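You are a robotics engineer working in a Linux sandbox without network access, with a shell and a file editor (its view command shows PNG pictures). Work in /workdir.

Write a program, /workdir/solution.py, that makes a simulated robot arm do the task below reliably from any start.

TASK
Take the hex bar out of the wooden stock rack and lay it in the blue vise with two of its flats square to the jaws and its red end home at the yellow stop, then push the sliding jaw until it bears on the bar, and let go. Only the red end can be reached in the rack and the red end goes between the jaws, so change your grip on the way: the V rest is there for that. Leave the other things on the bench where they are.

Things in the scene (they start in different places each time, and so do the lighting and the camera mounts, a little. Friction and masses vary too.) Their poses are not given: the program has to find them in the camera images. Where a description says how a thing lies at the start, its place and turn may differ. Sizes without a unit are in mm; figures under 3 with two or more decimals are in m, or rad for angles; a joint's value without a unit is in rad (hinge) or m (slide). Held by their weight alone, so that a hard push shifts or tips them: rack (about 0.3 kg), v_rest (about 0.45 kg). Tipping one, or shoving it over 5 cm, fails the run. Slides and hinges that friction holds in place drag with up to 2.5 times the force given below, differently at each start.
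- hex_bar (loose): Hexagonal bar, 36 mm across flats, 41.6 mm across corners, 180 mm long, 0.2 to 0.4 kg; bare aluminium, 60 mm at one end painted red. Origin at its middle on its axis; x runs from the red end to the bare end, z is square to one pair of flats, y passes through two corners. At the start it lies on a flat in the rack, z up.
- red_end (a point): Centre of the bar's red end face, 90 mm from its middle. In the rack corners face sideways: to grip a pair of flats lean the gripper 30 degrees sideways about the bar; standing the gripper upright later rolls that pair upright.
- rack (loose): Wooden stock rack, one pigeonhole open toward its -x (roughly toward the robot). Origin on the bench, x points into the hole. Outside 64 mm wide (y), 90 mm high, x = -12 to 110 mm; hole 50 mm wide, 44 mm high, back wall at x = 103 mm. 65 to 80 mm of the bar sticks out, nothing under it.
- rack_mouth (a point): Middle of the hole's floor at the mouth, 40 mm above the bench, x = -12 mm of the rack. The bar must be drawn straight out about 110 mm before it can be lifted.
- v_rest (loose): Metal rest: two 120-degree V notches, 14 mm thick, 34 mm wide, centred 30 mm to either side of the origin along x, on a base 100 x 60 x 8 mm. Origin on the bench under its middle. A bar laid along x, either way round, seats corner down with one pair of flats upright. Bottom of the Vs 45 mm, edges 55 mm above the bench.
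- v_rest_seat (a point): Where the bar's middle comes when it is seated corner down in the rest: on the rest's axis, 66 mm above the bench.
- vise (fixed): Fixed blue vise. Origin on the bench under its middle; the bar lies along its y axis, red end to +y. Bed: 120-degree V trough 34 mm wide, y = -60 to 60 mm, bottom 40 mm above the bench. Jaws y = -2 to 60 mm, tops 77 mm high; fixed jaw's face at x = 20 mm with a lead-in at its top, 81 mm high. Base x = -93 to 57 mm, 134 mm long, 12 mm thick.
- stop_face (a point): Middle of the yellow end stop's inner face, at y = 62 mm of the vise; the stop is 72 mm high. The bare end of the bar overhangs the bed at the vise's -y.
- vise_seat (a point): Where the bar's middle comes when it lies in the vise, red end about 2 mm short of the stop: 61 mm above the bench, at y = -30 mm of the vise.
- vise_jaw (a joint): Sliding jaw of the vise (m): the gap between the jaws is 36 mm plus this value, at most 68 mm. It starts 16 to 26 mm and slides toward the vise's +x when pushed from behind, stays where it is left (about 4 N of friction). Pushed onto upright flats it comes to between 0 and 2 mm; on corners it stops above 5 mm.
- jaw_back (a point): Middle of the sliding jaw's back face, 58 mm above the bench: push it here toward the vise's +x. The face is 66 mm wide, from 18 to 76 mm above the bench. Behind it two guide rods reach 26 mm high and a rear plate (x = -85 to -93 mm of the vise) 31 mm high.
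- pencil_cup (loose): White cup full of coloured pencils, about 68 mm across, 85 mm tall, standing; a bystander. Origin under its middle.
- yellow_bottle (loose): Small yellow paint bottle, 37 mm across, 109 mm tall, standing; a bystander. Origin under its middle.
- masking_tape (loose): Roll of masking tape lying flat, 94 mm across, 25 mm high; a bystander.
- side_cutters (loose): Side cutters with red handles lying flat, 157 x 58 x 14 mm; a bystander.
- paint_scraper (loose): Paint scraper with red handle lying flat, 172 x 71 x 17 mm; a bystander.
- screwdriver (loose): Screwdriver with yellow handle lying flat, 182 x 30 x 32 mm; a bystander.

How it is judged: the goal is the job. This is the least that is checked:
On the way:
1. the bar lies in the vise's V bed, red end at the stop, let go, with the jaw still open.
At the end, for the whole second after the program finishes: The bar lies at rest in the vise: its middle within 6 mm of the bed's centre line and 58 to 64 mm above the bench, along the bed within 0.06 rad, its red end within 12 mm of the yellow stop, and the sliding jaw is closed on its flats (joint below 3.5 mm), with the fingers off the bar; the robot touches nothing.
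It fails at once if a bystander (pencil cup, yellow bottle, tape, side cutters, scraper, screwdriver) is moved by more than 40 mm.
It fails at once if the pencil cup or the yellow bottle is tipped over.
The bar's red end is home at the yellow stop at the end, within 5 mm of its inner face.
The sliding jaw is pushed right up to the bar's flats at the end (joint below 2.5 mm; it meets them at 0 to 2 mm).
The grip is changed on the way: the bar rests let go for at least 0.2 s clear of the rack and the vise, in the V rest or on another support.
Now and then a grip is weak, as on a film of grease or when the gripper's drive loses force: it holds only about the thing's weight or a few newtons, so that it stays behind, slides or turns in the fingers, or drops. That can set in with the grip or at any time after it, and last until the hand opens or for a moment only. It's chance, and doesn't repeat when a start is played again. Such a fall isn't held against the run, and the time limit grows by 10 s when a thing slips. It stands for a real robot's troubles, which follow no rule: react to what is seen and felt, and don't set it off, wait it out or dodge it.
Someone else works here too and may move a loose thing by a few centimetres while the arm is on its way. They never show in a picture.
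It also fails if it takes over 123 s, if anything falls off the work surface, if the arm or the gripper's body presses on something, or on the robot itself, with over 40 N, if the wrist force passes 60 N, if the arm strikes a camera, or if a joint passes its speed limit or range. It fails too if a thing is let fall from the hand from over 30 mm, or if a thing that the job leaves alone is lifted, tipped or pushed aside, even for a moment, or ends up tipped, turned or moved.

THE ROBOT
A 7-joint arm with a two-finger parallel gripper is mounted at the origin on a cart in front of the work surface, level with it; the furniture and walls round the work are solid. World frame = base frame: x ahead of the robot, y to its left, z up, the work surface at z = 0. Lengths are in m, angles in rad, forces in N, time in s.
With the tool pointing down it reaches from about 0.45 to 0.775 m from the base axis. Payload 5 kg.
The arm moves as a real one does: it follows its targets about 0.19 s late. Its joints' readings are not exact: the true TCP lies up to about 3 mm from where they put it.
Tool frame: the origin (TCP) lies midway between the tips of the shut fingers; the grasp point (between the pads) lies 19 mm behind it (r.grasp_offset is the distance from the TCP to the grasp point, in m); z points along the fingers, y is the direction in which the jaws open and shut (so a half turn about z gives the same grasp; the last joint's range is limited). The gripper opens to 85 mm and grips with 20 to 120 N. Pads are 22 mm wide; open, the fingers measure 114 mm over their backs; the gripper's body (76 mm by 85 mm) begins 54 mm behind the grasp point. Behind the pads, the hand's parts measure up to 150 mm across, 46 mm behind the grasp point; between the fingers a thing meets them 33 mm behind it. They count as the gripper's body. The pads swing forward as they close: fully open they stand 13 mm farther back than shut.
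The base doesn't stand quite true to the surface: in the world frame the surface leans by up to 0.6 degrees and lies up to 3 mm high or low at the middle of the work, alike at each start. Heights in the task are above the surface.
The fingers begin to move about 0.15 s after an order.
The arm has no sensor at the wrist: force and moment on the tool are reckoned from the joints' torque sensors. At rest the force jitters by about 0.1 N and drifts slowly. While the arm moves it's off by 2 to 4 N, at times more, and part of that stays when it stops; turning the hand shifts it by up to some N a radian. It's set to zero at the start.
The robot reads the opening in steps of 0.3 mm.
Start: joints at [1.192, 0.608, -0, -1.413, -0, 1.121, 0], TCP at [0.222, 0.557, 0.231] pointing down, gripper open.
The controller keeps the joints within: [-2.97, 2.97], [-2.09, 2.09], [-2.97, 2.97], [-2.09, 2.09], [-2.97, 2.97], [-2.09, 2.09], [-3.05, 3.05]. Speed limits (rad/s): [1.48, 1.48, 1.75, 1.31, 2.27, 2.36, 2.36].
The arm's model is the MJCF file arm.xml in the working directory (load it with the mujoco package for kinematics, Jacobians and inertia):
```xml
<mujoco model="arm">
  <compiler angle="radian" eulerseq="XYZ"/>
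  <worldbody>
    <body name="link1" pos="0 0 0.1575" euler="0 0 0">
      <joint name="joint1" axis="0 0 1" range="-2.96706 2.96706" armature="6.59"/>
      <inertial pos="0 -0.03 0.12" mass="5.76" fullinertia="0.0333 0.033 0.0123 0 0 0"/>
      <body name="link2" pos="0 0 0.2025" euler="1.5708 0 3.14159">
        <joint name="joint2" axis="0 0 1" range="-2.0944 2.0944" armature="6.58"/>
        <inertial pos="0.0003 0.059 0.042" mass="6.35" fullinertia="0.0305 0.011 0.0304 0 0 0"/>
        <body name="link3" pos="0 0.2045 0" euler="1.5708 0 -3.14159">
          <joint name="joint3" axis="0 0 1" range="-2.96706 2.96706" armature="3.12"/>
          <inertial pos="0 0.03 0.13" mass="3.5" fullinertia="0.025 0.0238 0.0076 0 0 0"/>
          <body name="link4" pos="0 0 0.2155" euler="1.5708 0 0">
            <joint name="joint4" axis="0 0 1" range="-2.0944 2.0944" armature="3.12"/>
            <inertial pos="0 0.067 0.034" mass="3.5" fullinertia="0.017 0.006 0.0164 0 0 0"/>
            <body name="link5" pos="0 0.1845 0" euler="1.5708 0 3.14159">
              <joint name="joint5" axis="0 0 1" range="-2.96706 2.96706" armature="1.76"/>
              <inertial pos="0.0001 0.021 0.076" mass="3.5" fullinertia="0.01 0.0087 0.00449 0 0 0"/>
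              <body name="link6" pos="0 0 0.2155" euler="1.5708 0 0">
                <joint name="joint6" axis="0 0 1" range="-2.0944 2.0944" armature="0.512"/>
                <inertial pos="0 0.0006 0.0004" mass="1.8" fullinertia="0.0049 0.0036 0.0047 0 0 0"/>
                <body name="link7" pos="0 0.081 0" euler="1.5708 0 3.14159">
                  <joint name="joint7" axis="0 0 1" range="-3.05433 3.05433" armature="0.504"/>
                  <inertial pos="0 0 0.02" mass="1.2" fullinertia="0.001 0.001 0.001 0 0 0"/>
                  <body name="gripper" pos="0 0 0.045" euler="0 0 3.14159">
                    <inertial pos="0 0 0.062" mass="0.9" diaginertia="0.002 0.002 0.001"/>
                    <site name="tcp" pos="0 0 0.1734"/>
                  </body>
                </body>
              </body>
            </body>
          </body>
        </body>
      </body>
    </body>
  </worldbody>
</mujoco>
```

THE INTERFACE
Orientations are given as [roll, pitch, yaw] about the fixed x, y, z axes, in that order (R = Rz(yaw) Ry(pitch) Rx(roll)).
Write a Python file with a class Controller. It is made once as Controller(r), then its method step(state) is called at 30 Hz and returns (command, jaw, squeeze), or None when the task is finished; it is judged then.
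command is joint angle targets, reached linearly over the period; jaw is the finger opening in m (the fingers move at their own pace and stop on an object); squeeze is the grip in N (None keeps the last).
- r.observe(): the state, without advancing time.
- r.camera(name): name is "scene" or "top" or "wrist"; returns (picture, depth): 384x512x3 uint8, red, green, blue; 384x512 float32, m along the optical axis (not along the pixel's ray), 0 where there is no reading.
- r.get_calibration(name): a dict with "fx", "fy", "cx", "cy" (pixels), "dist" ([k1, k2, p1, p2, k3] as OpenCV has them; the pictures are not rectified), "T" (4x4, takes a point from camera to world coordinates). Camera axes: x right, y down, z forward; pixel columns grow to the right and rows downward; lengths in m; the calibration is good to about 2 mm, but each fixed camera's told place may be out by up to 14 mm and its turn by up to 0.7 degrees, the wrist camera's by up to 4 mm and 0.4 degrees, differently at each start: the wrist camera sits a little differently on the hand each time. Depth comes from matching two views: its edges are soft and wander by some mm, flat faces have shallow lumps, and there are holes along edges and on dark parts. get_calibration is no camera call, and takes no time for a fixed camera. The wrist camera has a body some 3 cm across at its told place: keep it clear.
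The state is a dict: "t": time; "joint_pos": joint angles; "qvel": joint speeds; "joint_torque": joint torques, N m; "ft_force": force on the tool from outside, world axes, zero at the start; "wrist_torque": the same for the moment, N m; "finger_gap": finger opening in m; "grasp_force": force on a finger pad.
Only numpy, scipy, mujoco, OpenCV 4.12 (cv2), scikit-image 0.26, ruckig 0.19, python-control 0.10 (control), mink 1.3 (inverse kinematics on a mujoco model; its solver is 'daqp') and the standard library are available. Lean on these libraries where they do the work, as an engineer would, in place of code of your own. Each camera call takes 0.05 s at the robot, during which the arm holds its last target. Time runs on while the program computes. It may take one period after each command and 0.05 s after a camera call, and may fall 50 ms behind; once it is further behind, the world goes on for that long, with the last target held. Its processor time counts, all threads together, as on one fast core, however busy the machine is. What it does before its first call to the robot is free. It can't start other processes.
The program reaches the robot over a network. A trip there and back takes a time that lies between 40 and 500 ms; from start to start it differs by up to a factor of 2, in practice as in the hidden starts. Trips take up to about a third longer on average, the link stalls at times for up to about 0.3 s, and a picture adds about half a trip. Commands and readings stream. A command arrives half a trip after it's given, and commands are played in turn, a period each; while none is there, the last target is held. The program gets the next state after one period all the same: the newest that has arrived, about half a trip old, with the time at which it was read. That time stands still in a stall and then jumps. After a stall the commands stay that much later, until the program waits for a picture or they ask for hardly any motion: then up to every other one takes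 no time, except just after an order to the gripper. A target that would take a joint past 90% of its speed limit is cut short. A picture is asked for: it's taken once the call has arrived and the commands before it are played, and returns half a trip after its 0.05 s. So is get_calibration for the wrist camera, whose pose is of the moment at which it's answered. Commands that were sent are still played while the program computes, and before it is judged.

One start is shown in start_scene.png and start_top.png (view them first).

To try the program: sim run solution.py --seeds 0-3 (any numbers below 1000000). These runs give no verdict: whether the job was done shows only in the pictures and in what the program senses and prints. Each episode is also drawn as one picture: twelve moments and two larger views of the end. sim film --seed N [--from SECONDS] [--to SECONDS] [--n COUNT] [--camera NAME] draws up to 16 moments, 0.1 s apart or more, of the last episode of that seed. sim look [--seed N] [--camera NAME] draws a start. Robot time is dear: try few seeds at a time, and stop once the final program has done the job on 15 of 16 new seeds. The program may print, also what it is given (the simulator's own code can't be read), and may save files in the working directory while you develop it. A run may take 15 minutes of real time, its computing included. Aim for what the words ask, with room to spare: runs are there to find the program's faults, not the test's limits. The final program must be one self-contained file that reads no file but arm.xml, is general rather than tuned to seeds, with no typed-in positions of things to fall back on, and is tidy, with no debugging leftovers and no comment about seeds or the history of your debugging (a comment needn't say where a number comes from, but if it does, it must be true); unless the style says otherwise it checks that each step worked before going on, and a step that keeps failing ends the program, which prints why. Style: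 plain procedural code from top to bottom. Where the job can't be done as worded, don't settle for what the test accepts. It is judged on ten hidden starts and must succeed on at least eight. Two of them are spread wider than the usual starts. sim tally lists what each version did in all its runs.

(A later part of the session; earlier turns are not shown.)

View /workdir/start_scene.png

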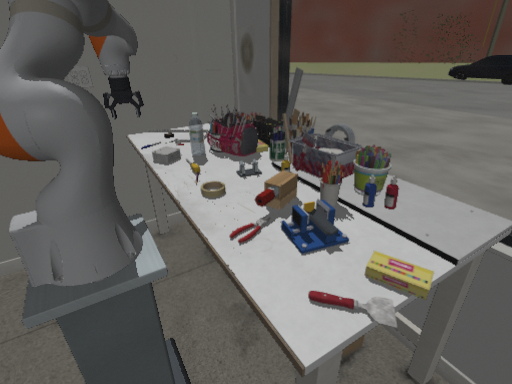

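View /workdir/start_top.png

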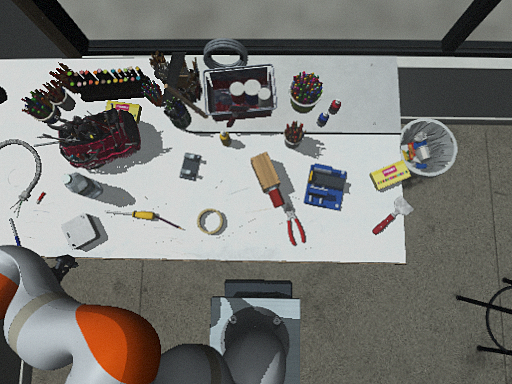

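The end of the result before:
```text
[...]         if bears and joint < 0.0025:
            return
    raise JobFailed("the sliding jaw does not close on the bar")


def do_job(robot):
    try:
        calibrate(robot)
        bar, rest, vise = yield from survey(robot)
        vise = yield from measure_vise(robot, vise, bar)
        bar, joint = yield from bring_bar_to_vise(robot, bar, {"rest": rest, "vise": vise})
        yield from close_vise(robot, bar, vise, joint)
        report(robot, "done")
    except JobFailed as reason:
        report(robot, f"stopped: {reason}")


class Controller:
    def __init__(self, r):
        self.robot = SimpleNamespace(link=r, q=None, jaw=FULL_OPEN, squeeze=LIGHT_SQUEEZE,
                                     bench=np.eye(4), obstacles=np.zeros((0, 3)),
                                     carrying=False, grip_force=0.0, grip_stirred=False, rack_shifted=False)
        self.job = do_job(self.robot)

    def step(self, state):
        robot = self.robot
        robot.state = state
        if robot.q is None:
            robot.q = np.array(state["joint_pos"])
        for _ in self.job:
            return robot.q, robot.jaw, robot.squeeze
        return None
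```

```bash
cd /workdir && sed -n 356,760p solution.py
```

```bash
cd /workdir && sed -n 760,1140p solution.py
```

```text
    hits = camera[:3, 3] + directions[pixels] * expected[:, None]
    return hits, depth[pixels] - expected, view.red[::stride, ::stride].ravel()[pixels]


def depth_tolerance(view, pose):
    return 0.002 + 0.008 * norm(pose[:3, 3] - view.camera[:3, 3])


def agreement(view, solid, pose):
    """Share of the solid's unhidden raised surface that the view confirms; 0 if little of it shows."""
    hits, excess, _ = compare_with_view(view, solid, pose)
    excess = excess[hits[:, 2] > 0.02]
    tolerance = depth_tolerance(view, pose)
    confirmed = np.sum(np.abs(excess) < tolerance)
    return confirmed / np.sum(excess > -tolerance) if confirmed > max(15, 0.25 * len(excess)) else 0.0


def fit_on_bench(view, solid, guess):
    """Pose of a solid standing on the bench near the guess, or None if the view does not bear it out."""
    local = inv(view.bench) @ guess
    start = view.bench @ shift(local[0, 3], local[1, 3]) @ turn(z=np.arctan2(local[1, 0], local[0, 0]))
    points = apply(inv(start), view.points)
    points = thin_out(points[norm(points[:, :2], axis=1) < 0.13], 12000)
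    fit = fit_solid(lambda p, near: distance(solid, apply(turn(z=-p[2]) @ shift(-p[0], -p[1]), near)),
                    np.zeros(3), points, (10, 5, 2.5))
    if fit is None:
        return None
    pose = start @ shift(fit[0], fit[1]) @ turn(z=fit[2])
    return pose if agreement(view, solid, pose) > 0.6 else None


def search_on_bench(view, solid, headings, centre=(0, 0), radius=REACH + 0.05):
    """Look for a solid within a circle by matching its top view against a height map."""
    cell, half = 0.004, 30
    corner = np.asarray(centre) - radius - half * cell
    corner[0] = max(corner[0], 0.2)
    shape = tuple(((np.asarray(centre) + radius - corner) / cell).astype(int) + half)
    points = apply(inv(view.bench), view.surface)
    index = np.round((points[:, :2] - corner) / cell).astype(int)
    inside = np.all((index >= 0) & (index < shape), axis=1)
    heights = np.full(shape, -1, np.float32)
    np.maximum.at(heights, tuple(index[inside].T), points[inside, 2].astype(np.float32))
    known = (heights > -1).astype(np.float32)
    heights = np.clip(heights, 0, 0.12)
    places = np.moveaxis(np.indices(np.array(shape) - 2 * half) + half, 0, 2) * cell + corner
    allowed = norm(places - centre, axis=2) < radius
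    grid = np.c_[(np.indices((2 * half + 1,) * 2).reshape(2, -1).T - half) * cell, np.ones((2 * half + 1) ** 2)]

    misfits = []
    for heading in headings:
        top = np.maximum(1 - cast_rays(solid, apply(turn(z=-heading), grid), np.array([0, 0, -1.0])), 0)
        top = top.reshape(2 * half + 1, -1).astype(np.float32)
        mask = cv2.dilate((top > 0).astype(np.float32), np.ones((5, 5), np.uint8))
        seen = cv2.matchTemplate(known, top ** 2, cv2.TM_CCORR)
        error = (cv2.matchTemplate(heights ** 2, mask, cv2.TM_CCORR) + seen
                 - 2 * cv2.matchTemplate(heights, top, cv2.TM_CCORR))
        misfits.append(np.where(allowed & (seen > 0.3 * np.sum(top ** 2)), error / (seen + 1e-9), np.inf))
    misfits = np.array(misfits)
    for _ in range(4):
        k, i, j = np.unravel_index(np.argmin(misfits), misfits.shape)
        if misfits[k, i, j] > 0.6:
            break
        pose = fit_on_bench(view, solid, view.bench @ shift(*places[i, j]) @ turn(z=headings[k]))
        if pose is not None:
            return pose
        misfits[:, norm(places - places[i, j], axis=2) < 0.03] = np.inf
    return None


def refind_on_bench(view, solid, last):
    """Pose of a loose thing that may have been moved since it was last seen, or None."""
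    heading = np.arctan2(last[1, 0], last[0, 0])
    return search_on_bench(view, solid, heading + np.arange(-30, 31, 10) * DEG, last[:2, 3], 0.08)


def align_with_stop(view, vise):
    """Slide the vise's pose along its bed until the far top edge of the yellow stop is where it is seen."""
    camera = inv(vise) @ view.camera
    directions = view.rays[view.yellow] @ camera[:3, :3].T
    hits = camera[:3, 3] + directions * (STOP_TOP - camera[2, 3]) / directions[:, 2:]
    hits = hits[(np.abs(hits[:, 0]) < 0.012) & (np.abs(hits[:, 1] - STOP_BACK) < 0.006)]
    if len(hits) < 40:
        return vise
    edge = np.mean(np.sort(hits[:, 1])[-25:]) + 0.001      # the last yellow pixels lie just inside the edge
    return vise @ shift(y=edge - STOP_BACK)


def measure_jaw(view, vise):
    """Joint value of the sliding jaw, from the back edge of its top."""
    hits, excess, _ = compare_with_view(view, JAW_PATH, vise, stride=1)
    tolerance = depth_tolerance(view, vise)
    top, past = hits[np.abs(excess) < tolerance, 0], hits[excess > tolerance, 0]
    edges = JAW_BACK - np.arange(-0.004, 0.036, 0.0002)
    score = [np.sum((top > edge) & (top < edge + 0.012)) + np.sum((past < edge) & (past > edge - 0.012))
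             for edge in edges]
    if len(top) < 100:
        raise JobFailed("the sliding jaw cannot be seen")
    return JAW_BACK - edges[np.argmax(score)]


def fit_prism(points, guess, gates):
    """Pose near the guess of an endless hexagonal bar through the points, or None."""
    points = apply(inv(guess), points)
    points = points[(np.abs(points[:, 0]) < HALF_BAR - 0.004) & (norm(points[:, 1:], axis=1) < 0.04)]
    fit = fit_solid(lambda p, near: distance(PRISM, apply(inv(shift(0, *p[:2]) @ turn(*p[2:])), near)),
                    np.zeros(5), points, gates)
    return None if fit is None else guess @ shift(0, *fit[:2]) @ turn(*fit[2:])


def place_along_axis(view, prism):
    """Slide the bar along a fitted prism to where its ends and its paint explain the picture best.

    Gives the pose and a score for it, or (None, 0) if the picture does not bear the bar out.
    """
    hits, excess, red = compare_with_view(view, PRISM, prism, stride=1)
    tolerance = depth_tolerance(view, prism)
    on_bar, seen_past = np.abs(excess) < tolerance, excess > 2 * tolerance
    slides = np.arange(-0.08, 0.08, 0.00025)

    def count(pixels, start, end):
        along = np.sort(hits[pixels, 0])
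        return np.searchsorted(along, slides + end) - np.searchsorted(along, slides + start)

    paint = RED_LENGTH - HALF_BAR
    confirmed = count(on_bar & red, -HALF_BAR, paint) + count(on_bar & ~red, paint, HALF_BAR)
    refuted = count(on_bar | seen_past, -HALF_BAR, HALF_BAR) - confirmed
    best = np.argmax(confirmed - refuted)
    bar = prism @ shift(slides[best])

    pixel_size = norm(bar[:3, 3] - view.camera[:3, 3]) * (view.rays[0, 1, 0] - view.rays[0, 0, 0])
    seen = hits[on_bar & (np.abs(hits[:, 0] - slides[best]) < HALF_BAR)]
    per_flat = np.sort(np.bincount(np.argmax(seen @ PRISM[0][:, :3].T, axis=1), minlength=6))
    if (confirmed[best] * pixel_size ** 2 < 0.0007 or refuted[best] > 0.25 * confirmed[best]
            or per_flat[-1] > 0.85 * len(seen) or norm(bar[:2, 3]) > REACH + 0.035
            or apply(inv(view.bench) @ bar, BAR_EDGES)[:, 2].min() < -0.004):
        return None, 0
    return bar, confirmed[best] - refuted[best]


def best_bar(view, prisms):
    fits = [place_along_axis(view, prism) for prism in prisms if prism is not None]
    return max(fits, key=lambda fit: fit[1], default=(None, 0))[0]


def fit_bar(view, guess):
    """Pose of the bar near the guess, or None.

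    If enough paint shows, the fit starts on that alone, so that the rack's walls cannot draw it aside.
    """
    red = apply(inv(guess), view.red_points)
    along = red[(np.abs(red[:, 0]) < HALF_BAR) & (norm(red[:, 1:], axis=1) < 0.03), 0]
    if len(along) > 40 and np.std(along) > 0.008:
        paint = fit_prism(view.red_points, guess, (10, 4))
        return None if paint is None else best_bar(view, [fit_prism(view.points, paint, (4, 3, 2))])
    return best_bar(view, [fit_prism(view.points, guess, (7, 4, 2))])


def search_bar(view):
    """Look for the bar in any attitude, starting from the patches of red that stand off the bench."""
    red = view.red_points[apply(inv(view.bench), view.red_points)[:, 2] > 0.019]
    red = thin_out(red[norm(red[:, :2], axis=1) < REACH + 0.07], 4000)
    attitudes = np.array([turn(z=heading * DEG) @ turn(y=slope * DEG)
                          for heading in range(0, 180, 6) for slope in range(-84, 91, 6)])
    for _ in range(4):
        if len(red) < 40:
            break
        seed = red[np.argmax(cKDTree(red).query_ball_point(red, 0.02, return_length=True))]
        inside = norm(red - seed, axis=1) < 0.055
        patch, red = thin_out(red[inside], 600), red[~inside]
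        if len(patch) < 40:
            break

        # The bar's axis is square to the normals of all its flats.
        groups = patch[cKDTree(patch).query(patch, k=12)[1]]
        normals = np.linalg.svd(groups - groups.mean(1, keepdims=True), full_matrices=False)[2][:, 2]
        attitude = attitudes[np.argmin(np.minimum(np.abs(normals @ attitudes[:, :3, 0].T), 0.4).sum(0))]
        sight = patch.mean(0) - view.camera[:3, 3]
        centre = patch.mean(0) + 0.015 * sight / norm(sight)
        paints = [fit_prism(patch, shift(*centre) @ attitude @ turn(x=roll), (12, 6, 3)) for roll in (0, 30 * DEG)]
        guesses = [paint @ turn(z=way) @ shift(HALF_BAR - RED_LENGTH / 2)
                   for paint in paints if paint is not None for way in (0, np.pi)]
        pose = best_bar(view, [fit_prism(view.points, guess, (4, 3, 2)) for guess in guesses])
        if pose is not None and np.mean(np.abs(distance(BAR, apply(inv(pose), patch))) < 0.003) > 0.7:
            return pose
    return None


def find_bar(view, guess):
    """Pose of the bar, tried first where it is expected; None if the view does not show it."""
    pose = fit_bar(view, guess)
    return search_bar(view) if pose is None else pose


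def swung(held, angle):
    """The held bar's pose after it has turned about the pads, its end on the camera's side going down."""
    return shift(*PADS) @ turn(y=-angle) @ shift(*-PADS) @ held


def fit_hanging_bar(view, held):
    """Pose of a bar that has swung down about the pads, from the paint between the fingers; or None."""
    pixels = view.red & (view.depth > 0)
    paint = apply(inv(view.tool) @ view.camera, view.rays[pixels] * view.depth[pixels, None])
    paint = thin_out(paint[(norm(paint - PADS, axis=1) < 0.075) & (np.abs(paint[:, 1]) < 0.02)], 600)

    def pose(p):
        return shift(p[0], 0, p[1]) @ swung(held, p[2])

    def offsets(p, points):
        return distance(PAINTED_PART, apply(inv(pose(p)), points))

    fits = [fit_solid(offsets, (0, 0, angle * DEG), paint, (15, 6, 3)) for angle in range(-60, 121, 20)]
    shares = [0 if fit is None else np.mean(np.abs(offsets(fit, paint)) < 0.0015) for fit in fits]
    return view.tool @ pose(fits[np.argmax(shares)]) if max(shares) > 0.7 else None


def find_held_bar(view, held):
    """Pose of the bar in the fingers, which may have slid or swung since it was last seen; or None."""
    for angle in (0, 10, -10, 20, -20, 30, -30, 40, -40):
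        guess = swung(held, angle * DEG)
        bar = fit_bar(view, view.tool @ guess) if abs(guess[2, 0]) < 0.8 else None
        if bar is not None:
            return bar
    return fit_hanging_bar(view, held)


def leave_out_bar(view, bar):
    view.points = view.points[distance(BAR, apply(inv(bar), view.points)) > 0.004]
    view.surface = view.surface[distance(BAR, apply(inv(bar), view.surface)) > 0.004]


def level_direction(direction):
    return np.array([*direction[:2], 0]) / norm(direction[:2])


def rack_roof(robot, bar):
    """Points of the rack's top near the line of the bar, and their places along and across that line."""
    ahead = level_direction(bar[:3, 0])
    roof = robot.obstacles[np.abs(apply(inv(robot.bench), robot.obstacles)[:, 2] - RACK_TOP) < 0.006]
    along, across = np.array([ahead, np.cross([0, 0, 1], ahead)]) @ (roof - bar[:3, 3]).T
    near = (along > -HALF_BAR) & (along < HALF_BAR + 0.04) & (np.abs(across) < 0.045)
    return roof[near], along[near], across[near]


def rack_mouth(robot, bar):
    """Where along the bar the rack's roof begins, or None if its bare end is not under the roof."""
    _, along, across = rack_roof(robot, bar)
    along = along[np.abs(across) < 0.02]
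    tail_height = apply(bar, BAR_ENDS[1])[2]
    if len(along) < 40 or not 0.045 < tail_height < 0.08:
        return None
    return np.percentile(along, 1) - 0.002


def vise_errors(bar, vise):
    """Sideways offset, excess height, gap to the stop, misalignment and roll of the bar in the vise."""
    local = inv(vise) @ bar
    side, _, height = local[:3, 3] - VISE_SEAT
    gap = STOP_FACE - apply(local, BAR_ENDS[0])[1]
    roll = np.arctan2(local[2, 1], local[2, 2]) % (60 * DEG) - 30 * DEG
    return side, height, gap, np.arccos(np.clip(-local[1, 0], -1, 1)), roll


def lies_home(bar, vise):
    side, height, gap, misalignment, roll = vise_errors(bar, vise)
    return (abs(side) < 0.004 and abs(height) < 0.003 and gap < 0.004
            and misalignment < 0.04 and abs(roll) < 12 * DEG)


# ---------------------------------------------------------------- planning

def clearance(obstacles, poses, solid):
    """Least distance, up to 3 cm, from the obstacles to the hand or the bar as it takes the poses."""
    least = 0.03
    for pose in poses:
        x, y, z = local = pose[:3, :3].T @ obstacles.T - (pose[:3, 3] @ pose[:3, :3])[:, None]
        near = (np.abs(x) < 0.2) & (np.abs(y) < 0.12) & (z < 0.2)
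        least = distance(solid, local[:, near].T).min(initial=least)
    return least


def hand_fits(robot, poses, gap, margin):
    """Whether the hand can take the poses without touching the bench or a thing on it."""
    corners = hand_corners(gap)
    return (min(apply(inv(robot.bench) @ pose, corners)[:, 2].min() for pose in poses) > 0.003
            and clearance(robot.obstacles, poses, hand_solid(gap, margin)) > 0)


def lean(tool):
    return np.arccos(np.clip(-tool[2, 2], -1, 1))


def twist(tool):
    """Angle between the camera's side of the hand and the direction away from the robot."""
    return np.arccos(np.clip(level_direction(tool[:3, 0]) @ level_direction(tool[:3, 3]), -1, 1))


def seats(target, fixture, held):
    """Poses in which the bar can lie in the "rest" or the "vise", each with a cost."""
    rolls = [turn(x=roll * DEG) for roll in range(30, 360, 60)]
    if target == "vise":
        return [(0, fixture @ shift(*VISE_SEAT) @ turn(z=-90 * DEG) @ roll) for roll in rolls]
    options = []
    for offset, way in product((0, -0.008, 0.008, -0.014, 0.014), (0, np.pi)):
        seat = shift(offset, 0, REST_SEAT) @ turn(z=way)
        pads = apply(seat @ inv(held), PADS)[0]
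        beside_notch = abs(abs(pads) - 0.030) < 0.021
        options += [(10 * abs(offset) + 0.3 * beside_notch, fixture @ seat @ roll) for roll in rolls]
    return options


def plan_release(robot, target, fixture, held, margins=MARGINS):
    """Best tool pose that seats the bar, which is held at this pose in the tool frame; or None."""
    options = [(cost, seat @ inv(held)) for cost, seat in seats(target, fixture, held)]
    options = [(cost + 3 * lean(tool) + 0.5 * twist(tool), tool) for cost, tool in options if lean(tool) < MAX_LEAN]
    options.sort(key=lambda option: option[0])
    for margin, (_, tool) in product(margins, options):
        if (hand_fits(robot, [tool], 0.040, margin) and hand_fits(robot, [tool], RELEASE_OPEN, margin)
                and can_pass([shift(z=0.06) @ tool, tool])):
            return tool
    return None


def grip_options(bar, places, depth, first_roll):
    """Tool poses that grip the bar's FLATS or CORNERS at one of the places along it, best first."""
    options = []
    for roll, way in product(range(first_roll, 360, 60), (0, np.pi)):
        square = bar @ turn(x=roll * DEG) @ turn(z=way)
        if lean(square) > 65 * DEG:
            continue
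        for (rank, place), pitch in product(enumerate(places), (0, -7, 7, -14, 14, -21, 21)):
            tool = shift(*(place * bar[:3, 0])) @ square @ turn(y=pitch * DEG) @ shift(z=depth)
            if lean(tool) < MAX_LEAN:
                cost = 0.15 * rank + 0.03 * abs(pitch) + lean(tool) + 0.5 * twist(tool)
                options.append((cost, tool))
    return [tool for _, tool in sorted(options, key=lambda option: option[0])]


def drawn_out(grip, bar, length):
    """Tool pose once the bar has been eased off the hole's floor and drawn back by the length."""
    return shift(*(-length * level_direction(bar[:3, 0]))) @ shift(z=EASE) @ grip


def plan_rack_shift(robot, bar, vise):
    """Least sideways shift that takes the rack out of the room the bar needs in the vise; mostly none."""
    roof = rack_roof(robot, bar)[0]
    aside = np.cross([0, 0, 1], level_direction(bar[:3, 0]))
    aside *= np.sign(aside @ (bar[:3, 3] - vise[:3, 3]))
    room = [box(-22, 22, -125, 0, 0, 200)]
    for length in np.arange(0, 0.031, 0.003):
        if np.sum(distance(room, apply(inv(vise), roof + length * aside)) < 0) == 0:
            break
    return length * aside


def seat_is_blocked(robot, vise):
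    """Whether something stands where the bar's bare end has to overhang the vise."""
    return np.sum(distance([box(-15, 15, -117, -70, 50, 92)], apply(inv(vise), robot.obstacles)) < 0) > 6


def plan_sidestep(robot, vise, release, held):
    """Offset at which the bar comes down into the open vise with most room, up to what is enough."""
    def room(sidestep):
        poses = [shift(*sidestep) @ shift(z=height) @ release @ held for height in (0.015, 0.03, 0.045)]
        return min(clearance(robot.obstacles, poses, BAR), 0.003)
    return max((vise[:3, :3] @ [x, y, 0] for x in (-0.003, -0.006, -0.009) for y in (-0.003, -0.001)), key=room)


def plan_grip(robot, bar, mouth, target, fixture, options, margins=MARGINS):
    """First of the grips with which the bar can be taken and laid on the target, or None."""
    for margin, grip in product(margins, options):
        stages = [grip @ shift(z=-STAND_OFF), grip]
        if mouth is not None:
            stages.append(drawn_out(grip, bar, HALF_BAR - mouth + DRAW_EXTRA))
        lifted = shift(z=LIFT) @ stages[-1]
        if (all(map(wrist_within_reach, stages + [lifted]))
                and hand_fits(robot, [grip], GRIP_OPEN, margin)
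                and hand_fits(robot, line(stages[0], grip, 0.02), GRIP_OPEN, margin)
                and hand_fits(robot, line(grip, stages[-1], 0.02), 0.04, margin)
                and can_pass(stages + [lifted])
                and plan_release(robot, target, fixture, inv(grip) @ bar, [margin]) is not None):
            return grip
    return None


def plan_next_step(robot, bar, fixtures, rested):
    """Where the bar goes next, "rest" or "vise", and the grip for that; None, None if there is none."""
    mouth = rack_mouth(robot, bar)
    if mouth is not None:
        first = min(mouth - 0.028, -0.045)
        places = [place for place in first - np.arange(4) * 0.006 if place > 0.012 - HALF_BAR]
        choices = [("rest", places, 0.013, FLATS), ("rest", places, 0.011, CORNERS)]
    else:
        places = (0.0, 0.012, -0.012, 0.024, -0.024, 0.05, -0.05, 0.07, -0.07)
        choices = [("rest", places, 0.011, FLATS), ("rest", places, 0.011, CORNERS)]
        if apply(inv(robot.bench), bar[:3, 3])[2] < 0.03:
            choices.pop(0)      # the lower flats of a bar on the bench are out of reach
        elif rested:
            choices.insert(0, ("vise", (0.0, 0.008, 0.016, 0.03, 0.05), 0.010, FLATS))
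    for target, places, depth, sides in choices:
        options = grip_options(bar, places, depth, sides)
        grip = plan_grip(robot, bar, mouth, target, fixtures[target], options)
        if grip is not None:
            return target, grip
    return None, None
```

```text


def is_off_centre(held):
    return norm(held[:3, 3] - PADS) > 0.02


def carried_solid(held):
    """The hand and the held bar, with the room the bar would sweep by sagging if it is held off centre."""
    sags = range(0, 91, 15) if is_off_centre(held) else (0,)
    return hand_solid(0.04) + [moved(BAR, swung(held, np.sign(held[0, 3]) * sag * DEG))[0] for sag in sags]


def rest_viewpoints(robot, rest, release, held):
    """Tool poses near the release from which neither the bar nor the fingers hide the V rest.

    They are high enough for a bar that has swung down in the fingers to hang clear of the bench.
    """
    notches = apply(rest, np.array(list(product((-0.037, 0.037), (-0.019, 0.019), [0.05]))))
    in_the_way = hand_solid(0.04)[:4] + moved(BAR, held)
    across, lens = level_direction(release[:3, 1]), robot.mount[:3, 3]
    offsets = product(np.arange(0.06, 0.25, 0.02), np.arange(-0.14, 0.141, 0.01))
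    lowest = norm(BAR_ENDS - apply(inv(held), PADS), axis=1).max() + 0.025 if is_off_centre(held) else 0
    for height, side in sorted(offsets, key=lambda offset: offset[0] + abs(offset[1])):
        pose = shift(*(side * across)) @ shift(z=height) @ release
        seen = apply(inv(pose @ robot.mount), notches)
        if (apply(pose, PADS)[2] > lowest and np.all(np.abs(seen[:, :2] / seen[:, 2:]) < (0.8, 0.62))
                and np.all(cast_rays(in_the_way, lens, apply(inv(pose), notches) - lens) > 1)):
            yield pose


# ---------------------------------------------------------------- moving

def check_grip(robot):
    """Notice by the fingers' readings whether a carried bar has stirred or gone."""
    if robot.carrying:
        if robot.state["finger_gap"] < 0.015:
            raise BarLost
        robot.grip_stirred |= abs(robot.state["grasp_force"] - robot.grip_force) > 1.5


def hold(robot, seconds):
    for _ in range(round(seconds / PERIOD)):
        check_grip(robot)
        yield


def settle(robot):
    """Wait until the readings show the arm at its target."""
    yield from hold(robot, 0.4)
    for _ in range(60):
        if np.abs(robot.state["joint_pos"] - robot.q).max() < 0.003:
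            break
        yield from hold(robot, PERIOD)


def follow(robot, path, speed, guard=None):
    """Run along a joint path from rest to rest; False if the force changed by more than the guard."""
    curve = CubicSpline(np.linspace(0, 1, len(path)), path)
    rates = np.abs(curve(np.linspace(0, 1, 30), 1)).max(0) + 1e-6
    length = norm(np.diff([tool_pose(q)[:3, 3] for q in path], axis=0), axis=1).sum() + 1e-6
    limits = InputParameter(1)
    limits.current_position, limits.target_position = [0.0], [1.0]
    limits.max_velocity = [min(np.min(JOINT_SPEED / rates), speed / length)]
    limits.max_acceleration = [min(np.min(3 * JOINT_SPEED / rates), 1.0 / length)]
    limits.max_jerk = [8 * limits.max_acceleration[0]]
    timing = Trajectory(1)
    Ruckig(1).calculate(limits, timing)
    unloaded = robot.state["ft_force"]
    for time in np.arange(PERIOD, timing.duration + PERIOD, PERIOD):
        check_grip(robot)
        if guard is not None and norm(robot.state["ft_force"] - unloaded) > guard:
            robot.q = robot.state["joint_pos"]
            return False
        robot.q = curve(timing.at_time(min(time, timing.duration))[0][0])
        yield
    return True


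def move_straight(robot, goal, speed=0.2, guard=None):
    path = solve_line(robot.q, goal)
    if path is None:
        raise JobFailed("a straight move leaves the arm's reach")
    return (yield from follow(robot, path, speed, guard))


def routes(start, goal):
    """Ways between two tool poses: direct, then by corners that lie nearer to the robot."""
    def drawn_in(pose, radius):
        return shift(*(min(radius - norm(pose[:2, 3]), 0) * level_direction(pose[:3, 3]))) @ pose
    yield [goal]
    if norm(start[:2, 3] - goal[:2, 3]) > 0.1:
        inner = min(norm(start[:2, 3]), norm(goal[:2, 3]))
        for radius in [inner] + [radius for radius in (0.53, 0.46) if radius < inner - 0.03]:
            yield [drawn_in(start, radius), drawn_in(goal, radius), goal]


def plan_travel(q, goal, solid, obstacles):
    """Joint paths that rise, cross over and come down to the goal, as low as the things on the way allow."""
    start = tool_pose(q)
    needed = np.clip(clearance(obstacles, [start, goal], solid) - 0.002, 0.003, 0.02)
    for height in min(start[2, 3], goal[2, 3]) + np.arange(0, 0.3, 0.02):
        over_start, over_goal = (shift(z=max(height - pose[2, 3], 0)) @ pose for pose in (start, goal))
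        if clearance(obstacles, [over_start, over_goal], solid) < needed:
            continue
        rise = solve_line(q, over_start)
        for route in routes(over_start, over_goal) if rise is not None else ():
            corners = [rise[-1]] + [solve_joints(pose) for pose in route]
            if any(corner is None for corner in corners):
                continue
            legs = [np.linspace(a, b, int(np.abs(b - a).max() / 0.04) + 3) for a, b in zip(corners, corners[1:])]
            if all(clearance(obstacles, [tool_pose(via)], solid) >= needed for via in np.vstack(legs)):
                descent = solve_line(corners[-1], goal)
                if descent is not None:
                    return [rise, *legs, descent]
    raise JobFailed("there is no clear way to the next place")


def travel(robot, goal, solid=None, bar=None):
    """Take the solid (else the empty hand) to the goal, keeping clear of the bar if it lies at a pose."""
    obstacles = robot.obstacles if bar is None else np.vstack([robot.obstacles, apply(bar, BAR_EDGES)])
    for path in plan_travel(robot.q, goal, solid or hand_solid(robot.jaw), obstacles):
        if np.abs(path[-1] - path[0]).max() > 0.001:
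            yield from follow(robot, path, 0.35 if robot.carrying else 0.5)


def creep(robot, direction, reach, force, unloaded, lead=0.0006):
    """Feel forward until the force against the tool is reached; False if it never is.

    The arm is stiff and its readings are late, so it goes no farther than the lead in one delay.
    """
    start, covered, last_time = tool_pose(robot.q), 0.0, None
    while covered < reach + lead:
        if (unloaded - robot.state["ft_force"]) @ direction > force:
            return True
        if robot.state["t"] != last_time:
            last_time = robot.state["t"]
            covered += lead * PERIOD / robot.delay
            q = solve_joints(shift(*(covered * direction)) @ start, robot.q)
            if q is None:
                break
            robot.q = q
        yield
    return False


def move_fingers(robot, gap):
    """Order a finger gap and wait until the fingers have reached it or stopped on something."""
    robot.jaw = gap
    yield from hold(robot, robot.delay)
    last_gap, since = robot.state["finger_gap"], robot.state["t"]
    for _ in range(90):
        now = robot.state
        if abs(now["finger_gap"] - last_gap) > 0.0005:
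            last_gap, since = now["finger_gap"], now["t"]
        stopped = now["t"] - since > (0.15 if now["grasp_force"] > 10 and gap == 0 else 0.7)
        if stopped or abs(now["finger_gap"] - gap) < 0.002:
            break
        yield


def look(robot):
    yield from settle(robot)
    picture, depth = robot.link.camera("wrist")
    robot.state = robot.link.observe()
    return make_view(robot, picture, depth, tool_pose(robot.q), robot.state["finger_gap"])


# ---------------------------------------------------------------- the steps of the job

def report(robot, text):
    print(f"{robot.state['t']:5.1f} s  {text}")


def calibrate(robot):
    """Time the link, find where the wrist camera really sits on the hand, and begin the obstacle map."""
    began = robot.link.observe()["t"]
    calibration = robot.link.get_calibration("wrist")
    picture, depth = robot.link.camera("wrist")
    trip = (robot.link.observe()["t"] - began) / 2
    robot.delay = 0.2 + 1.2 * trip
    robot.matrix, robot.rays = pixel_rays(calibration)
    tool = tool_pose(robot.q)
    robot.mount = correct_mount(inv(tool) @ calibration["T"], robot.rays, depth)
    update_obstacles(robot, make_view(robot, picture, depth, tool, FULL_OPEN), None)


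def overview_pose(bearing, radius, height):
    """Tool pose in which the camera looks about straight down."""
    return turn(z=bearing) @ shift(radius, 0, height) @ turn(y=-15 * DEG) @ turn(x=np.pi)


def survey(robot):
    """Find the rack, the V rest and the vise, and map what stands around them."""
    wanted = {"rack": RACK, "V rest": REST, "vise": VISE}
    found, bar = {}, None
    for bearing, radius, height in OVERVIEWS:
        far_out = any(np.arctan2(pose[1, 3], pose[0, 3]) * np.sign(bearing) > 27 * DEG for pose in found.values())
        if len(found) == len(wanted) and not far_out:
            continue
        yield from travel(robot, overview_pose(bearing, radius, height))
        view = yield from look(robot)
        for name, solid in wanted.items():
            pose = None if name in found else search_on_bench(view, solid, np.arange(-90, 91, 10) * DEG)
            if pose is not None:
                found[name] = pose
        if "rack" in found:
            guess = found["rack"] @ shift(*RACK_SEAT) if bar is None else bar
            bar = fit_bar(view, guess)
            bar = guess if bar is None else bar
        update_obstacles(robot, view, bar)
    if len(found) < len(wanted):
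        raise JobFailed("not found: " + ", ".join(wanted.keys() - found.keys()))
    return bar, found["V rest"], found["vise"]


def first_clear(robot, poses, solid):
    """The first of the tool poses that is within reach and has room around it."""
    for pose in poses:
        if clearance(robot.obstacles, [pose], solid) > 0.012 and solve_joints(pose) is not None:
            return pose
    raise JobFailed("there is no clear place to look from")


def measure_vise(robot, vise, bar):
    """Measure the vise from close by, with the hand turned as it will be to lay the bar."""
    for lowest in (0.12, 0.16):
        poses = [vise @ shift(0, 0.012, height) @ turn(z=-90 * DEG) @ turn(x=np.pi)
                 for height in (lowest, lowest + 0.04, lowest + 0.08)]
        yield from travel(robot, first_clear(robot, poses, hand_solid(robot.jaw)), bar=bar)
        view = yield from look(robot)
        measured = fit_on_bench(view, VISE_BODY, vise)
        if measured is not None:
            update_obstacles(robot, view, bar)
            return measured
    raise JobFailed("the vise cannot be measured")


def locate_bar(robot, expected, from_above=False):
    """Find the bar from where the hand is (or from above the expected place), then from all around."""
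    bearing, radius = np.arctan2(expected[1, 3], expected[0, 3]), norm(expected[:2, 3])
    places = [(bearing, np.clip(radius - 0.04, 0.47, 0.66), 0.25)] + OVERVIEWS
    for place in places if from_above else [None] + places:
        if place is not None:
            yield from travel(robot, overview_pose(*place))
        view = yield from look(robot)
        bar = find_bar(view, expected)
        update_obstacles(robot, view, bar)
        if bar is not None:
            return bar, view
    raise JobFailed("the bar is nowhere to be seen")


def look_at_grip(robot, held):
    """The held bar's pose in the tool frame as it is now seen, and the view without the bar."""
    for _ in range(3):
        view = yield from look(robot)
        check_grip(robot)
        robot.grip_force, robot.grip_stirred = robot.state["grasp_force"], False
        bar = find_held_bar(view, held)
        if bar is not None:
            update_obstacles(robot, view, bar)
            leave_out_bar(view, bar)
            return inv(view.tool) @ bar, view
    raise JobFailed("the bar in the fingers cannot be seen")


def let_go(robot):
    """Open the fingers and back the hand away."""
    robot.carrying = False
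    yield from move_fingers(robot, RELEASE_OPEN)
    yield from move_straight(robot, tool_pose(robot.q) @ shift(z=-0.045))
    robot.jaw = GRIP_OPEN


def take_hold(robot, grip, squeeze):
    """Go in and close the fingers; False, with the hand drawn back, if that does not give a grip."""
    yield from move_straight(robot, grip @ shift(z=-0.04))
    if (yield from move_straight(robot, grip, 0.08, BUMP)):
        yield from hold(robot, 0.15)
        robot.squeeze = squeeze
        yield from move_fingers(robot, 0.0)
        if 0.032 < robot.state["finger_gap"] < 0.045:
            robot.carrying = True
            return True
    yield from let_go(robot)
    return False


def shift_rack(robot, grip, bar, aside):
    """Slide the rack sideways by means of the bar in its hole."""
    report(robot, f"the rack stands where the bar has to lie: moving it {norm(aside) / MM:.0f} mm")
    robot.rack_shifted = True
    eased = drawn_out(grip, bar, 0)
    yield from move_straight(robot, shift(*(aside + HOLE_PLAY * aside / norm(aside))) @ eased, 0.03, BUMP)
    yield from move_straight(robot, shift(*aside) @ eased, 0.03)


def draw_from_rack(robot, grip, bar, mouth, vise):
    """Draw the bar out; False, with the bar pushed back, if the grip proves poor while the rack is still under it."""
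    held, inside = inv(grip) @ bar, HALF_BAR - mouth
    yield from move_straight(robot, drawn_out(grip, bar, 0), 0.03)
    yield from settle(robot)
    aside = plan_rack_shift(robot, bar, vise)
    if aside.any() and inside > 0.09 and not robot.rack_shifted:
        yield from shift_rack(robot, grip, bar, aside)
        grip, bar = shift(*aside) @ grip, shift(*aside) @ bar
    if inside > 0.08:
        free = yield from move_straight(robot, drawn_out(grip, bar, inside - 0.035), 0.1, BUMP)
        seen, view = yield from look_at_grip(robot, held)
        slid = abs(seen[0, 3] - held[0, 3]) > 0.004
        sags = (inv(view.bench) @ view.tool @ seen)[2, 0] < -1.1 * DEG
        if not free or slid or sags or robot.state["grasp_force"] < 0.7 * robot.squeeze:
            drawn = (bar[:3, 3] - (view.tool @ seen)[:3, 3]) @ bar[:3, 0]
            back = shift(*(max(drawn - 0.003, 0) * level_direction(bar[:3, 0]))) @ view.tool
            yield from move_straight(robot, back, 0.08, BUMP)
            yield from move_straight(robot, shift(z=0.001 - EASE) @ tool_pose(robot.q), 0.03)
            return False
    yield from move_straight(robot, drawn_out(grip, bar, inside + DRAW_EXTRA), 0.1)
    return True


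def lower_onto_seat(robot, release, held, sidestep=np.zeros(3), to_stop=None):
    """Lower the bar until its seat bears it, feeling for the stop first if a direction to it is given.

    Gives whether the bar is seated (if not, it is raised again) and its pose in the tool frame.
    """
    seat, down = release @ held, np.array([0, 0, -1.0])
    yield from travel(robot, shift(*sidestep) @ shift(z=0.06) @ release, hand_solid(0.04) + moved(BAR, held))
    clear = yield from move_straight(robot, shift(*sidestep) @ shift(z=0.02) @ release, 0.08, BUMP)
    yield from settle(robot)
    if clear and robot.grip_stirred:
        held, _ = yield from look_at_grip(robot, held)
        clear = norm(rotation_between(release, seat @ inv(held))) < 10 * DEG
        release = seat @ inv(held)
    above_slope = shift(*sidestep) @ shift(z=0.004 + V_SLOPE * norm(sidestep)) @ release
    if clear and (yield from move_straight(robot, above_slope, 0.05, BUMP)):
        yield from move_straight(robot, shift(z=0.002) @ release, 0.02)
        yield from settle(robot)
        if to_stop is not None:
            yield from creep(robot, to_stop, 0.005, TOUCH, robot.state["ft_force"], lead=0.001)
            yield from move_straight(robot, shift(*(-0.0007 * to_stop)) @ tool_pose(robot.state["joint_pos"]), 0.02)
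            yield from settle(robot)
        if (yield from creep(robot, down, 0.004, TOUCH, robot.state["ft_force"])):
            robot.q = robot.state["joint_pos"]
            return True, held

    # A weak grip gives way without any force to speak of: see whether the bar has come to lie on its seat.
    held, view = yield from look_at_grip(robot, held)
    if np.all(np.abs(apply(view.tool @ held, BAR_ENDS) - apply(seat, BAR_ENDS))[:, 2] < 0.0025):
        return True, held
    yield from move_straight(robot, shift(z=LIFT) @ view.tool)
    return False, held


def hangs_down(bar):
    return abs(bar[2, 0]) > np.sin(20 * DEG)


def lay_in_rest(robot, rest, held):
    """Carry the bar to the V rest and seat it. Gives the rest's pose and the bar's in the tool frame."""
    blind = []
    for _ in range(5):
        release = plan_release(robot, "rest", rest, held)
        if release is None:
            break
        poses = (pose for pose in rest_viewpoints(robot, rest, release, held)
                 if all(norm(pose[:3, 3] - place) > 0.06 for place in blind))
        yield from travel(robot, first_clear(robot, poses, carried_solid(held)), carried_solid(held))
        held, view = yield from look_at_grip(robot, held)
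        if hangs_down(view.tool @ held):
            break
        seen = refind_on_bench(view, REST, rest)
        if seen is None:
            blind.append(view.tool[:3, 3])
            if len(blind) == 4:
                raise JobFailed("the V rest cannot be seen")
            continue
        was_moved, rest = norm(seen[:3, 3] - rest[:3, 3]) > 0.012, seen
        if was_moved:
            report(robot, "the V rest has been moved")
            continue
```

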